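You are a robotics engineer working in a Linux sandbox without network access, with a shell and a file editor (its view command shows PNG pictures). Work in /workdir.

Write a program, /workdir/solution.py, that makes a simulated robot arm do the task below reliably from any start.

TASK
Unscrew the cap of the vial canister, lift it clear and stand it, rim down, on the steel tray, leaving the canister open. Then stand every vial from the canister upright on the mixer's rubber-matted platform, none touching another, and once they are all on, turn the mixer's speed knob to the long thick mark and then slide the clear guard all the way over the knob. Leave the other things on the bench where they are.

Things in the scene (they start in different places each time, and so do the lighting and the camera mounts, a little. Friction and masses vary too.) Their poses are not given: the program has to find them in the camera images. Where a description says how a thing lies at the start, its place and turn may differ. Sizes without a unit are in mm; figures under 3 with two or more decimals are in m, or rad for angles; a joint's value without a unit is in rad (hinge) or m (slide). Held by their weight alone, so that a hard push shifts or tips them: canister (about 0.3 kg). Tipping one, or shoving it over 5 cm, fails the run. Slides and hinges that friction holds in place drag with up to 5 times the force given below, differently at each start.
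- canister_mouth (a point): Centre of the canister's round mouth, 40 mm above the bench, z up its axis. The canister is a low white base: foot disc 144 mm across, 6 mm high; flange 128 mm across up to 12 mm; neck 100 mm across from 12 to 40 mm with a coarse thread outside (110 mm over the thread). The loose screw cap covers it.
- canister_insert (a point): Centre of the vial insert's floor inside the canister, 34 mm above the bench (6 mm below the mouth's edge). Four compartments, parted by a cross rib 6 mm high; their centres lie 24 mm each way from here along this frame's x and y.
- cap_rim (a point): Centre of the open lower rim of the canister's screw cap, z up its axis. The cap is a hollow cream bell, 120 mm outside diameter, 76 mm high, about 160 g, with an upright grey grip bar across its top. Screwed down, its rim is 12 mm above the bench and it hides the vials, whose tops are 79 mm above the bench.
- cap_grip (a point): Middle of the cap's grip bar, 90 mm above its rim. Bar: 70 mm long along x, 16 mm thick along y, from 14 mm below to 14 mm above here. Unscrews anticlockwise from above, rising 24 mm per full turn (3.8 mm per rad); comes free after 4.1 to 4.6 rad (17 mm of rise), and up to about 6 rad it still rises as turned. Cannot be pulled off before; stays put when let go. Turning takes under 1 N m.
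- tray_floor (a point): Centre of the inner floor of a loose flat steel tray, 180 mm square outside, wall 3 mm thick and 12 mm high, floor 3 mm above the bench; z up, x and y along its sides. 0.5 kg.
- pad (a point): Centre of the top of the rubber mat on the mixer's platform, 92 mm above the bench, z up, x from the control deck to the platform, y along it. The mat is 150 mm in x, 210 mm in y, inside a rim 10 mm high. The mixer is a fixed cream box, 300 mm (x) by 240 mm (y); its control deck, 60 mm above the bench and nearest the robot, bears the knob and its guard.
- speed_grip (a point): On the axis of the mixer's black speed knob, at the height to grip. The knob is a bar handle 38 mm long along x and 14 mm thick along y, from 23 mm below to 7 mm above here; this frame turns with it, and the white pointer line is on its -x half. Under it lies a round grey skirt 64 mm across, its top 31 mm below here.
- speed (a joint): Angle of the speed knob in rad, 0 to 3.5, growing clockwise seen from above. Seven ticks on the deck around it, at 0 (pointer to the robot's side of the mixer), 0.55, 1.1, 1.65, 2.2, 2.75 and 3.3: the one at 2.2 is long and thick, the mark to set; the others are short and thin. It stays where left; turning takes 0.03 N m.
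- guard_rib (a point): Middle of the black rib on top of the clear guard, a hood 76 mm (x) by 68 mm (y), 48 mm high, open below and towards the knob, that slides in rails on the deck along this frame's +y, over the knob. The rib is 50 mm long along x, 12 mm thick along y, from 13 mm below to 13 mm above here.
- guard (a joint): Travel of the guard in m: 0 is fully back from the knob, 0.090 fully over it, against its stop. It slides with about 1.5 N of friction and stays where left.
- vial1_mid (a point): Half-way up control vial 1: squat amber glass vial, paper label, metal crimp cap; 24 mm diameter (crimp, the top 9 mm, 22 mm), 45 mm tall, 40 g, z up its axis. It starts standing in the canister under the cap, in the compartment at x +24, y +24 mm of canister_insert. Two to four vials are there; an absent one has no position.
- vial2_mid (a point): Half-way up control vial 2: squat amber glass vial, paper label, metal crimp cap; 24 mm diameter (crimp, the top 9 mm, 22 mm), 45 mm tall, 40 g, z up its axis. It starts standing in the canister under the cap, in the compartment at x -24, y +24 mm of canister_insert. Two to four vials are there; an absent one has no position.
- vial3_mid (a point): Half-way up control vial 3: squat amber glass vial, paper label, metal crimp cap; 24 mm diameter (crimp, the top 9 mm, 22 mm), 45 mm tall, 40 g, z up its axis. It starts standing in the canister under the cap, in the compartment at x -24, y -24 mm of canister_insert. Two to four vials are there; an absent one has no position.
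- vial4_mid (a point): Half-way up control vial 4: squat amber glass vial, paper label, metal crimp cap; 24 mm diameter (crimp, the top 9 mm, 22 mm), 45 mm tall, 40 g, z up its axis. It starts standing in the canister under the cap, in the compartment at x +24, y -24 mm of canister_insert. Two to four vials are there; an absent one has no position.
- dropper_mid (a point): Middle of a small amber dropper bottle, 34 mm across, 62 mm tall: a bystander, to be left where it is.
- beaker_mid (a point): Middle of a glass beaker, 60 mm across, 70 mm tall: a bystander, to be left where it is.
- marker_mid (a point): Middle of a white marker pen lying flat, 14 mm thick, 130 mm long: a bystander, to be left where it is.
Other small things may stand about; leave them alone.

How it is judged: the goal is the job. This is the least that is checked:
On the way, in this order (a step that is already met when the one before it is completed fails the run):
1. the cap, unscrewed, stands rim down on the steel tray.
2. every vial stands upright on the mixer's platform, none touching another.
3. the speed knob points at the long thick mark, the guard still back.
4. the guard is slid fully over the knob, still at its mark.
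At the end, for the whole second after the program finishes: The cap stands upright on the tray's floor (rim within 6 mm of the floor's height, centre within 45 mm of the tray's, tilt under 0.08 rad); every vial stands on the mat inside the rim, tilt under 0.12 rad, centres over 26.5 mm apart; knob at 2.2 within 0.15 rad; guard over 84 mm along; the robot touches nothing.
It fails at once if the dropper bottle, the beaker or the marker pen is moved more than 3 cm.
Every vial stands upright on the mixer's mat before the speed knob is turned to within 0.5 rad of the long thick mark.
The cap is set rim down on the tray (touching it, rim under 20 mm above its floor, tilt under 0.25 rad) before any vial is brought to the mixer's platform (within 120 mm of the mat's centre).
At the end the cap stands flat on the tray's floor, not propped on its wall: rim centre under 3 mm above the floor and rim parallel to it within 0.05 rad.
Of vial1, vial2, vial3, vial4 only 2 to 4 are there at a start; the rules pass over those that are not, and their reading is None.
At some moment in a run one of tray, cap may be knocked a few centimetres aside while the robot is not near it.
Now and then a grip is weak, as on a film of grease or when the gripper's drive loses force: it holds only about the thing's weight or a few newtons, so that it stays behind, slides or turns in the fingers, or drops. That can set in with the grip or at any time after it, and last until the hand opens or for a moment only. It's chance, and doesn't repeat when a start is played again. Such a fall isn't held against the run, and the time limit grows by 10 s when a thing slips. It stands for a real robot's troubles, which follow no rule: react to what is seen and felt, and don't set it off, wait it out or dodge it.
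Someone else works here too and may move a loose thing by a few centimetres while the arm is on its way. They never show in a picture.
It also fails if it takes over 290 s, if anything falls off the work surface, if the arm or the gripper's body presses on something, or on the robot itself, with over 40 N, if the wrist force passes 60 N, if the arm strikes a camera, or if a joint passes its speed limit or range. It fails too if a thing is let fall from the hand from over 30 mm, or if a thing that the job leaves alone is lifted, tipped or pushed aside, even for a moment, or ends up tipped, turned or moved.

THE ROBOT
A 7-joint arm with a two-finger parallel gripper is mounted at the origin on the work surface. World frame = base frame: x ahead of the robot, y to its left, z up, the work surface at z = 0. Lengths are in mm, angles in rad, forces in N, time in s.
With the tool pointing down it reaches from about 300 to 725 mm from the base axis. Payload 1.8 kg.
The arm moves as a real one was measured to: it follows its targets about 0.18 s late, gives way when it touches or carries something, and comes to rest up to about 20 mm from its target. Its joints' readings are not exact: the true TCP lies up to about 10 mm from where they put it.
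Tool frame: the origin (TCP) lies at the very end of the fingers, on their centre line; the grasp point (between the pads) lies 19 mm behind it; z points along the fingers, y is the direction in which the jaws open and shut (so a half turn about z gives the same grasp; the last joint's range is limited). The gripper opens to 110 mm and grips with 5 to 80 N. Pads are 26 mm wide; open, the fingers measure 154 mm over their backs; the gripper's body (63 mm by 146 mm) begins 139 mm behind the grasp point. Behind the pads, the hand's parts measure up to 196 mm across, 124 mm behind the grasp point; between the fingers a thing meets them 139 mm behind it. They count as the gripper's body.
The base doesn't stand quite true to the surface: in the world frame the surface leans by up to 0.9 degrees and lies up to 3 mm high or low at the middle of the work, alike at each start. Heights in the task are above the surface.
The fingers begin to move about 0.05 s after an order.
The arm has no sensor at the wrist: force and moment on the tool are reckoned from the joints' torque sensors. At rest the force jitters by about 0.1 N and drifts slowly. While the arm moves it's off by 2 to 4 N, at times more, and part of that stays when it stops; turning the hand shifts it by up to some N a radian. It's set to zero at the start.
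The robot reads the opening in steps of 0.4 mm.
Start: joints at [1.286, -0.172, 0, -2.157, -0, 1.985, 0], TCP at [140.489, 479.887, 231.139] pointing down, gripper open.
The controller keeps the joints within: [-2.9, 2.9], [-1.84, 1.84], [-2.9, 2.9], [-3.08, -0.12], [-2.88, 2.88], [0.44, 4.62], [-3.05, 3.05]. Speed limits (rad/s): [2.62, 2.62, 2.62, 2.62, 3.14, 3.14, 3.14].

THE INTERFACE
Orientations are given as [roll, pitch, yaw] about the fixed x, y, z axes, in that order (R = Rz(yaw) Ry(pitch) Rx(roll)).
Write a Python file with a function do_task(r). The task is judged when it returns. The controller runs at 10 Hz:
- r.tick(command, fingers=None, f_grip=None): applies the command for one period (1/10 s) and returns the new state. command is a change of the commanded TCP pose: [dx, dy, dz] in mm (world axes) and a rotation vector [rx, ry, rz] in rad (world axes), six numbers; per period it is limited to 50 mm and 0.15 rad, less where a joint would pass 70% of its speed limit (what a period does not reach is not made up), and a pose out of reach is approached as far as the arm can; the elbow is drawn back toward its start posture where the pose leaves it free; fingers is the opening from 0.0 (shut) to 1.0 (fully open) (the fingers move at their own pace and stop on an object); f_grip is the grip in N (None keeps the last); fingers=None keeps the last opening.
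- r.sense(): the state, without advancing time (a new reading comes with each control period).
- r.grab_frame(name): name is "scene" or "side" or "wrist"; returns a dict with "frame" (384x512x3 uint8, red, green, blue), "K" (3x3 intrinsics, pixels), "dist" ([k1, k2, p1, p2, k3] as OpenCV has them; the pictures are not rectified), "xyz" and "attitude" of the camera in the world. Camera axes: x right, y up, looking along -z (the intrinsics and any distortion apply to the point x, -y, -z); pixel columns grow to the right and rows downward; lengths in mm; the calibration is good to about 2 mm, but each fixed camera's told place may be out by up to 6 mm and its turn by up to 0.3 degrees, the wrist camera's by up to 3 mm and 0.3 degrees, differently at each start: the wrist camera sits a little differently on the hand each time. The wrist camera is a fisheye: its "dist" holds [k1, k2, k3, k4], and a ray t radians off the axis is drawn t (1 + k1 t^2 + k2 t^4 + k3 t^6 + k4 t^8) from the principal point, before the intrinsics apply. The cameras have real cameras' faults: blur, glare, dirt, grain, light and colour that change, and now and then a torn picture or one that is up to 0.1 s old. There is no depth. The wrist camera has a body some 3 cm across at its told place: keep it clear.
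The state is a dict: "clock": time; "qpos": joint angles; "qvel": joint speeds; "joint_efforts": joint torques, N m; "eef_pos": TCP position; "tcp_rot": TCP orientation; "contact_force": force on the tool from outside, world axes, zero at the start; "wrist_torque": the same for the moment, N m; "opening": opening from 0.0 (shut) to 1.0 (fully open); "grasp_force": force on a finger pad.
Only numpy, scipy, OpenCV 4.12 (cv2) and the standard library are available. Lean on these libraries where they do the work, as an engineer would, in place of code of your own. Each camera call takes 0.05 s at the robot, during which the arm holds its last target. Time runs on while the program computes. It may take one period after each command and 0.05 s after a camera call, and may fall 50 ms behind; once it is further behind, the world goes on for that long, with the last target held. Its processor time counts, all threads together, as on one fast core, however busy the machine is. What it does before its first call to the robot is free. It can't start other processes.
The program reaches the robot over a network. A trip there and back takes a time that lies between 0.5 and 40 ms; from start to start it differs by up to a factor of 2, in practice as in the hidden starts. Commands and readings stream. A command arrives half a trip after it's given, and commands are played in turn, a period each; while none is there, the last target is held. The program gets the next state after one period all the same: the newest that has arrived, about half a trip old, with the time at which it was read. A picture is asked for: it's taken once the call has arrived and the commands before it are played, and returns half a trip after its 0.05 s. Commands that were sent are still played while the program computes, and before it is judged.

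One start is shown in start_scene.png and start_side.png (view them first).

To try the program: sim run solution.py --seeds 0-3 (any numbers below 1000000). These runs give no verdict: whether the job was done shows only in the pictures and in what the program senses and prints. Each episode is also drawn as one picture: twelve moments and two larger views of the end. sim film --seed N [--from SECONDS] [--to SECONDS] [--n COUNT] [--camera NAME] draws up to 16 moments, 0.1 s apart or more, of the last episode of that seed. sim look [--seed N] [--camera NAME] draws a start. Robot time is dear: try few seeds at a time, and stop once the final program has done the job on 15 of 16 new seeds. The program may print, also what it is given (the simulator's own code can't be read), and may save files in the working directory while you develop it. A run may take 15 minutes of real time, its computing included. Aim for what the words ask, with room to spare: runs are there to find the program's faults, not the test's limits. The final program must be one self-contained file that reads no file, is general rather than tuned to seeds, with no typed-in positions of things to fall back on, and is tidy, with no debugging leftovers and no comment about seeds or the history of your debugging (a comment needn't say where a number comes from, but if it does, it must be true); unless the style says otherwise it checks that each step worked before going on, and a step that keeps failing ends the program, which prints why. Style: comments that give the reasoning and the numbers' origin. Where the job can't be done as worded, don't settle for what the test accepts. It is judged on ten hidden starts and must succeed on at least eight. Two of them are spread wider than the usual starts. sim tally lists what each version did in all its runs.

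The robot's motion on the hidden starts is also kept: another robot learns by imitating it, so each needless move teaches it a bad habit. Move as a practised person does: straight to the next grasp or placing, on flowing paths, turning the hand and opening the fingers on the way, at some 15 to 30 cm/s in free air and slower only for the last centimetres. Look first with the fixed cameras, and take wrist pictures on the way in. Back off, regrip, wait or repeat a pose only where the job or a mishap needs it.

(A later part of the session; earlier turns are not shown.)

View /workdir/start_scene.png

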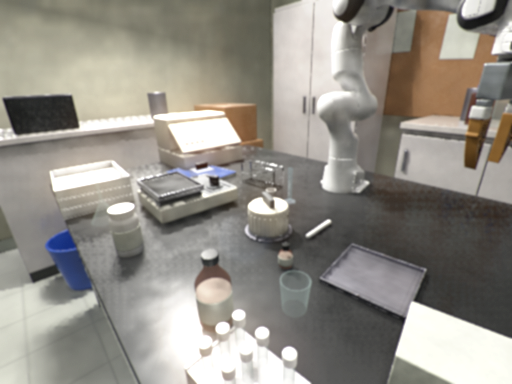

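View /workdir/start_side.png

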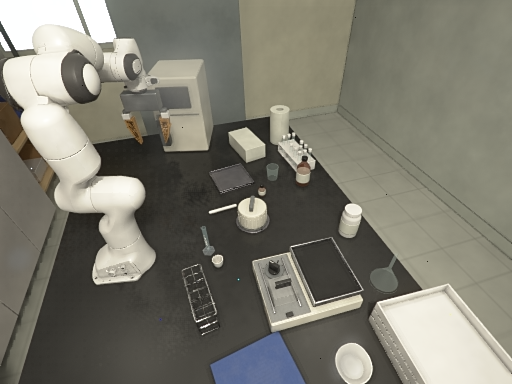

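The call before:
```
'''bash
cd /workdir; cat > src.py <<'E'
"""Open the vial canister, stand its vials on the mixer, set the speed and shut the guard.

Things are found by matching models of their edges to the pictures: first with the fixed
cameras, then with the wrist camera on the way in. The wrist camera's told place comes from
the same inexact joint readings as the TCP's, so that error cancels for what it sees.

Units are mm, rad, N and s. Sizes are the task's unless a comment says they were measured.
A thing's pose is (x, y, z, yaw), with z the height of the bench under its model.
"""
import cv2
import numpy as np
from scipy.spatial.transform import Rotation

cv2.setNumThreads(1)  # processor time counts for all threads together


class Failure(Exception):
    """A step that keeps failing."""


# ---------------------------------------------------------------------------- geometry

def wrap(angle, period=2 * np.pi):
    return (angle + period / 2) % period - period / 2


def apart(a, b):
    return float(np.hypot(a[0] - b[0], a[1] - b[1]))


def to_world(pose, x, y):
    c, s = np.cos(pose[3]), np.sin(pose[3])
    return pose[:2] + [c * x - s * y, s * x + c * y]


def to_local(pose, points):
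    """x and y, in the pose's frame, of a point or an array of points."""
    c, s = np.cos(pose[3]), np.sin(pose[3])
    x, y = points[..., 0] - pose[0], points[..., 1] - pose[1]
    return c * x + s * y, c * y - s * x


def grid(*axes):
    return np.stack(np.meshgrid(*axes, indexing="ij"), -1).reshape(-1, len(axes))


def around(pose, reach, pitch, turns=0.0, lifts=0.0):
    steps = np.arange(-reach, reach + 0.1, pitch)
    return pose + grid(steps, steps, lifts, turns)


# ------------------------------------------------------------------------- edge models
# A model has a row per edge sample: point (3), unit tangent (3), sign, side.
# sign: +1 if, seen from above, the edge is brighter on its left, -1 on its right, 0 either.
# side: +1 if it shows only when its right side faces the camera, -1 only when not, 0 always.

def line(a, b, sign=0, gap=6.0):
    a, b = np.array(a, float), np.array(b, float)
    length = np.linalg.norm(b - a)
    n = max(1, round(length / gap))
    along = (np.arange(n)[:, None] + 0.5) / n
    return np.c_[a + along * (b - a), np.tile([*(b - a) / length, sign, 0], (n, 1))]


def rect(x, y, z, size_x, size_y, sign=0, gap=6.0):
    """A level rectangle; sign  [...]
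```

```text
seed 11: ran (65.97 s, 0.47 s of it while the program computed)
  : {'wrist_N': 11.01, 'joint_speed': 0.5}; upsets: ['cap knocked at 24.8 s']
    0.0 survey [463.  124.5   2.5   0. ] 0.84 [483.5  356.5   -0.5    0.41] 0.7 [ 605.  -297.5    0.     0. ] 0.99
    5.8 reach [ 4.05  0.24 -1.14]
    10.8 stroke 5.58 15.74 0.93 -0.22 15.42 [470.28 123.92 114.05]
    15.7 stroke 0.97 3.98 0.18 0.0 15.42 [468.32 126.45 120.42]
    19.4 touch [-0.89 -1.14 -2.19] 13.67
    22.4 vials [2.29 2.56 1.53 1.56]
    23.4 reach [ 1.12  0.29 -0.72]
    27.7 touch [ 3.69  1.42 -0.27] 21.37
    31.2 vials [4.36 2.94 3.06]
    32.2 reach [-0.59  2.39  0.05]
    36.5 touch [ 3.17 -1.06 -0.26] 21.37
    39.8 vials [5.93 4.28]
    40.8 reach [-0.8   2.92  0.  ]
    44.8 touch [ 2.91 -0.99 -3.13] 21.37
    47.9 vials [7.81]
    48.9 reach [-0.78  0.41 -0.31]
    52.9 touch [ 2.93 -1.13 -2.79] 21.37
    56.0 reach [-1.68 -0.21  0.11]
    58.5 turned True 0.17 2.2 12.61
    60.1 angles [None, 2.18]
    61.0 reach [-1.33 -1.31  1.38]
    64.4 guard [np.float64(93.50340469842673)] 92.0
    64.4 cap check [16.11 -9.11] 0.35 0.37
    Done: cap on the tray, 4 vials on the mat, knob set, guard shut.
seed 12: ran (72.92 s, 0.42 s of it while the program computed)
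  : {'wrist_N': 9.4, 'joint_speed': 0.44}; upsets: ['tray knocked at 16.2 s']
    0.0 survey [382.5 423.   -7.    0. ] 0.63 [449.5  125.5    0.5   -0.12] 0.69 [ 621.5  -254.      0.     -0.11] 0.95
    5.0 reach [ 3.54  3.25 -1.42]
    9.8 stroke 5.33 17.67 0.08 -0.85 15.42 [390.83 425.55 115.03]
    14.3 stroke 0.57 2.77 -0.09 -0.6 15.42 [386.79 426.01 120.71]
    19.1 touch [-2.92 -0.52  2.63] 13.67
    22.1 vials [1.84 1.92 1.85 1.62]
    23.1 reach [-0.77 -1.55  0.03]
    28.1 touch [-5.06  4.81  4.62] 21.37
    33.1 vials [4.31 3.72 3.23]
    34.0 reach [0.29 0.52 2.97]
    39.3 touch [ 2.3   0.2  -0.71] 21.37
    43.6 vials [6.14 4.69]
    44.6 reach [ 1.4   2.28 -0.68]
    49.7 touch [ 2.95  1.59 -4.65] 20.67
    53.9 vials [7.47]
    54.8 reach [1.07 1.54 3.09]
    59.8 touch [ 0.52 -0.5  -3.31] 20.32
    63.3 reach [-4.08  1.33  0.55]
    65.3 turned True 0.78 2.19 11.91
    67.0 angles [None, 2.14]
    67.9 reach [-1.   -2.94  1.99]
    71.3 guard [np.float64(94.96616608518747)] 92.5
    71.3 cap check [4.6  5.16] 0.36 0.42
    Done: cap on the tray, 4 vials on the mat, knob set, guard shut.
seed 17: ran (60.14 s, 0.52 s of it while the program computed)
  : {'wrist_N': 8.03, 'joint_speed': 0.44}; upsets: ['cap knocked at 42.8 s']
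    0.0 survey [616.   28.5  -5.    0. ] 0.67 [418.   404.5   -5.5    0.75] 0.71 [ 644.   -261.      0.      0.08] 0.84
    4.9 reach [1.2  0.12 1.39]
    8.9 stroke 4.25 2.18 0.63 -1.35 15.42 [621.16  19.29  98.17]
    15.3 stroke 3.0 8.43 0.84 -0.09 15.42 [616.52  17.12 107.87]
    21.8 stroke 3.14 6.29 0.8 -1.02 15.42 [621.97  14.77 113.68]
    26.9 stroke 1.24 4.0 0.77 0.99 15.42 [624.94  18.99 118.3 ]
    31.4 touch [ 0.76  0.61 -0.79] 13.67
    35.1 vials [2.33 2.16]
    36.1 reach [ 2.35  1.16 -0.3 ]
    39.7 touch [ 1.64  0.76 -4.05] 21.37
    42.6 vials [4.05]
    43.6 reach [-2.46 -1.16 -1.18]
    47.4 touch [ 2.14 -0.01 -5.72] 21.37
    50.6 reach [-3.87  0.62 -0.36]
    52.8 turned True 0.61 2.19 12.26
    54.5 angles [None, 2.21]
    55.4 reach [-0.06 -0.83  1.43]
    58.5 guard [np.float64(94.23362984566663)] 91.5
    58.5 cap check [-28.86  21.85] 0.45 0.7
    Done: cap on the tray, 2 vials on the mat, knob set, guard shut.
seed 23: ran (27.72 s, 0.36 s of it while the program computed)
  : {'wrist_N': 10.53, 'joint_speed': 0.43}; upsets: ['tray was moved 27 mm at 2.3 s']
    0.0 survey [648.5  96.5  -4.    0. ] 0.88 [548.5  298.    -2.5    1.44] 0.76 [ 636.5  -264.      0.      0.02] 0.83
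    7.7 reach [ 2.18 -0.36  4.2 ]
    10.6 stroke 2.72 6.45 0.48 -0.7 15.42 [682.05  94.37 100.16]
    Stopped: the cap does not come off its thread
seed 24: ran (18.87 s, 0.34 s of it while the program computed)
  : {'wrist_N': 1.73, 'joint_speed': 0.28}
    0.0 survey [402.5 285.5  -5.    0. ] 0.73 [467.    21.     2.     1.24] 0.71 [ 603.5 -243.5    0.     0.1] 0.71
    4.5 reach [-2.57 -2.13 -0.37]
    Stopped: the cap does not come off its thread
seed 25: ran (65.2 s, 0.43 s of it while the program computed)
  : {'wrist_N': 8.62, 'joint_speed': 0.55}
    0.0 survey [513.  166.5   2.    0. ] 0.73 [422.5  386.5    6.5    0.19] 0.67 [ 631.5  -263.      0.     -0.15] 1.01
    4.6 reach [ 4.9   0.62 -1.57]
    8.2 stroke 3.71 7.54 1.37 0.44 15.42 [521.02 159.05 107.87]
    14.6 stroke 3.0 12.17 0.95 0.46 15.42 [526.04 159.16 122.48]
    18.3 touch [-0.45 -0.43 -1.68] 13.67
    21.8 vials [1.69 1.62 1.65 1.56]
    22.6 reach [-0.97 -0.08  3.62]
    26.8 touch [2.28 2.48 0.75] 21.37
    30.4 vials [3.3  3.39 2.9 ]
    31.4 reach [-0.33 -0.1  -0.64]
    35.6 touch [ 4.1  -0.13  2.4 ] 21.02
    38.9 vials [5.06 4.56]
    39.8 reach [-0.43  0.02  3.89]
    43.6 touch [4.58 1.12 0.06] 21.37
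    46.9 vials [6.77]
    47.8 reach [-0.95  0.11  3.84]
    51.6 touch [ 2.7  -0.7  -0.63] 21.02
    55.2 reach [-3.46 -1.33 -1.31]
    57.6 turned True 0.16 2.19 12.61
    59.2 angles [None, 2.14]
    60.1 reach [-0.05 -1.58  1.84]
    63.6 guard [np.float64(95.30913711018422)] 92.5
    63.6 cap check [ 2.02 -1.5 ] 0.57 0.61
    Done: cap on the tray, 4 vials on the mat, knob set, guard shut.
seed 26: ran (65.59 s, 0.42 s of it while the program computed)
  : {'wrist_N': 8.13, 'joint_speed': 0.5}; upsets: ['tray knocked at 58.2 s']
    0.0 survey [557. 150.  -5.   0.] 0.77 [384.5  244.5   -5.     1.25] 0.79 [ 609.   -296.      0.      0.09] 0.92
    5.0 reach [ 5.13  1.47 -1.79]
    9.2 stroke 4.51 9.68 -0.12 -1.23 15.42 [562.39 144.31 104.48]
    15.3 stroke 2.59 10.33 -0.93 -1.79 15.42 [560.1  146.36 116.97]
    18.9 touch [-0.08  1.93 -0.37] 13.67
    21.7 vials [1.86 1.9  1.84 1.58]
    22.7 reach [-1.73 -1.42  0.  ]
    26.8 touch [ 4.09  1.29 -2.29] 21.37
    30.1 vials [3.93 3.57 3.16]
    31.0 reach [-0.5  -0.01  3.92]
    31.4 SLACK
    36.4 touch [ 3.32 -0.38 -0.64] 20.67
    39.9 vials [5.5  5.09]
    40.8 reach [0.65 0.43 3.31]
    44.9 touch [4.17 0.2  0.01] 20.32
    48.0 vials [7.36]
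    48.9 reach [-0.82  0.27  3.54]
    53.1 touch [-0.54 -0.22 -4.14] 20.67
    56.3 reach [-1.16  0.17 -0.12]
    58.3 turned True 0.87 2.2 12.26
    60.0 angles [None, 2.18]
    60.9 reach [-0.49 -0.56  1.41]
    64.0 guard [np.float64(94.09289690686803)] 92.5
    64.0 cap check [  7.12 -11.1 ] 0.56 0.62
    Done: cap on the tray, 4 vials on the mat, knob set, guard shut.
seed 27: ran (75.29 s, 0.48 s of it while the program computed)
  : {'wrist_N': 14.36, 'joint_speed': 0.44}; upsets: ['tray was moved 32 mm at 3.0 s']
    0.0 survey [514.5 330.   -6.5   0. ] 0.71 [630.   156.5   -2.     0.29] 0.81 [ 603.   -235.5     0.      0.14] 0.81
    4.8 reach [ 4.2   3.3  -1.84]
    9.2 stroke 4.79 14.46 0.44 -0.53 15.42 [521.03 328.01 111.48]
    14.4 stroke 1.37 5.03 -0.05 -0.88 15.42 [517.67 330.98 120.4 ]
    18.4 touch [-3.48  0.86  2.75] 13.67
    21.0 vials [1.78 1.72 1.67 1.12]
    22.0 reach [-0.17 -2.26 -0.83]
    22.4 SLACK
    27.1 touch [-12.9    6.92  17.93] 20.32
    30.9 vials [3.56 3.52 2.8 ]
    31.8 reach [1.18 0.81 3.51]
    32.2 SLACK
    37.0 touch [-10.37   1.43  37.95] 20.32
    37.9 SECOND LOOK
    41.3 vials [5.32 5.18]
    42.3 reach [ 1.64  1.02 -0.93]
    46.0 touch [-11.53  -1.06  34.91] 20.32
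    46.9 SECOND LOOK
    48.5 FALLEN []
    51.6 vials [6.93]
    52.5 reach [2.2  0.1  2.86]
    56.1 touch [-7.71  1.77 28.53] 20.32
    57.0 SECOND LOOK
    57.9 FALLEN []
    60.4 NO STEADY SIGHT
    65.5 reach [-2.53  2.37 -0.5 ]
    67.7 turned True 0.27 2.2 12.26
    69.3 angles [None, 2.22]
    70.2 reach [-0.06 -0.02  1.62]
    73.7 guard [np.float64(93.6285493211633)] 92.0
    73.7 cap check [-14.42  -5.39] 0.41 0.39
    Done: cap on the tray, 4 vials on the mat, knob set, guard shut.
8 run
```

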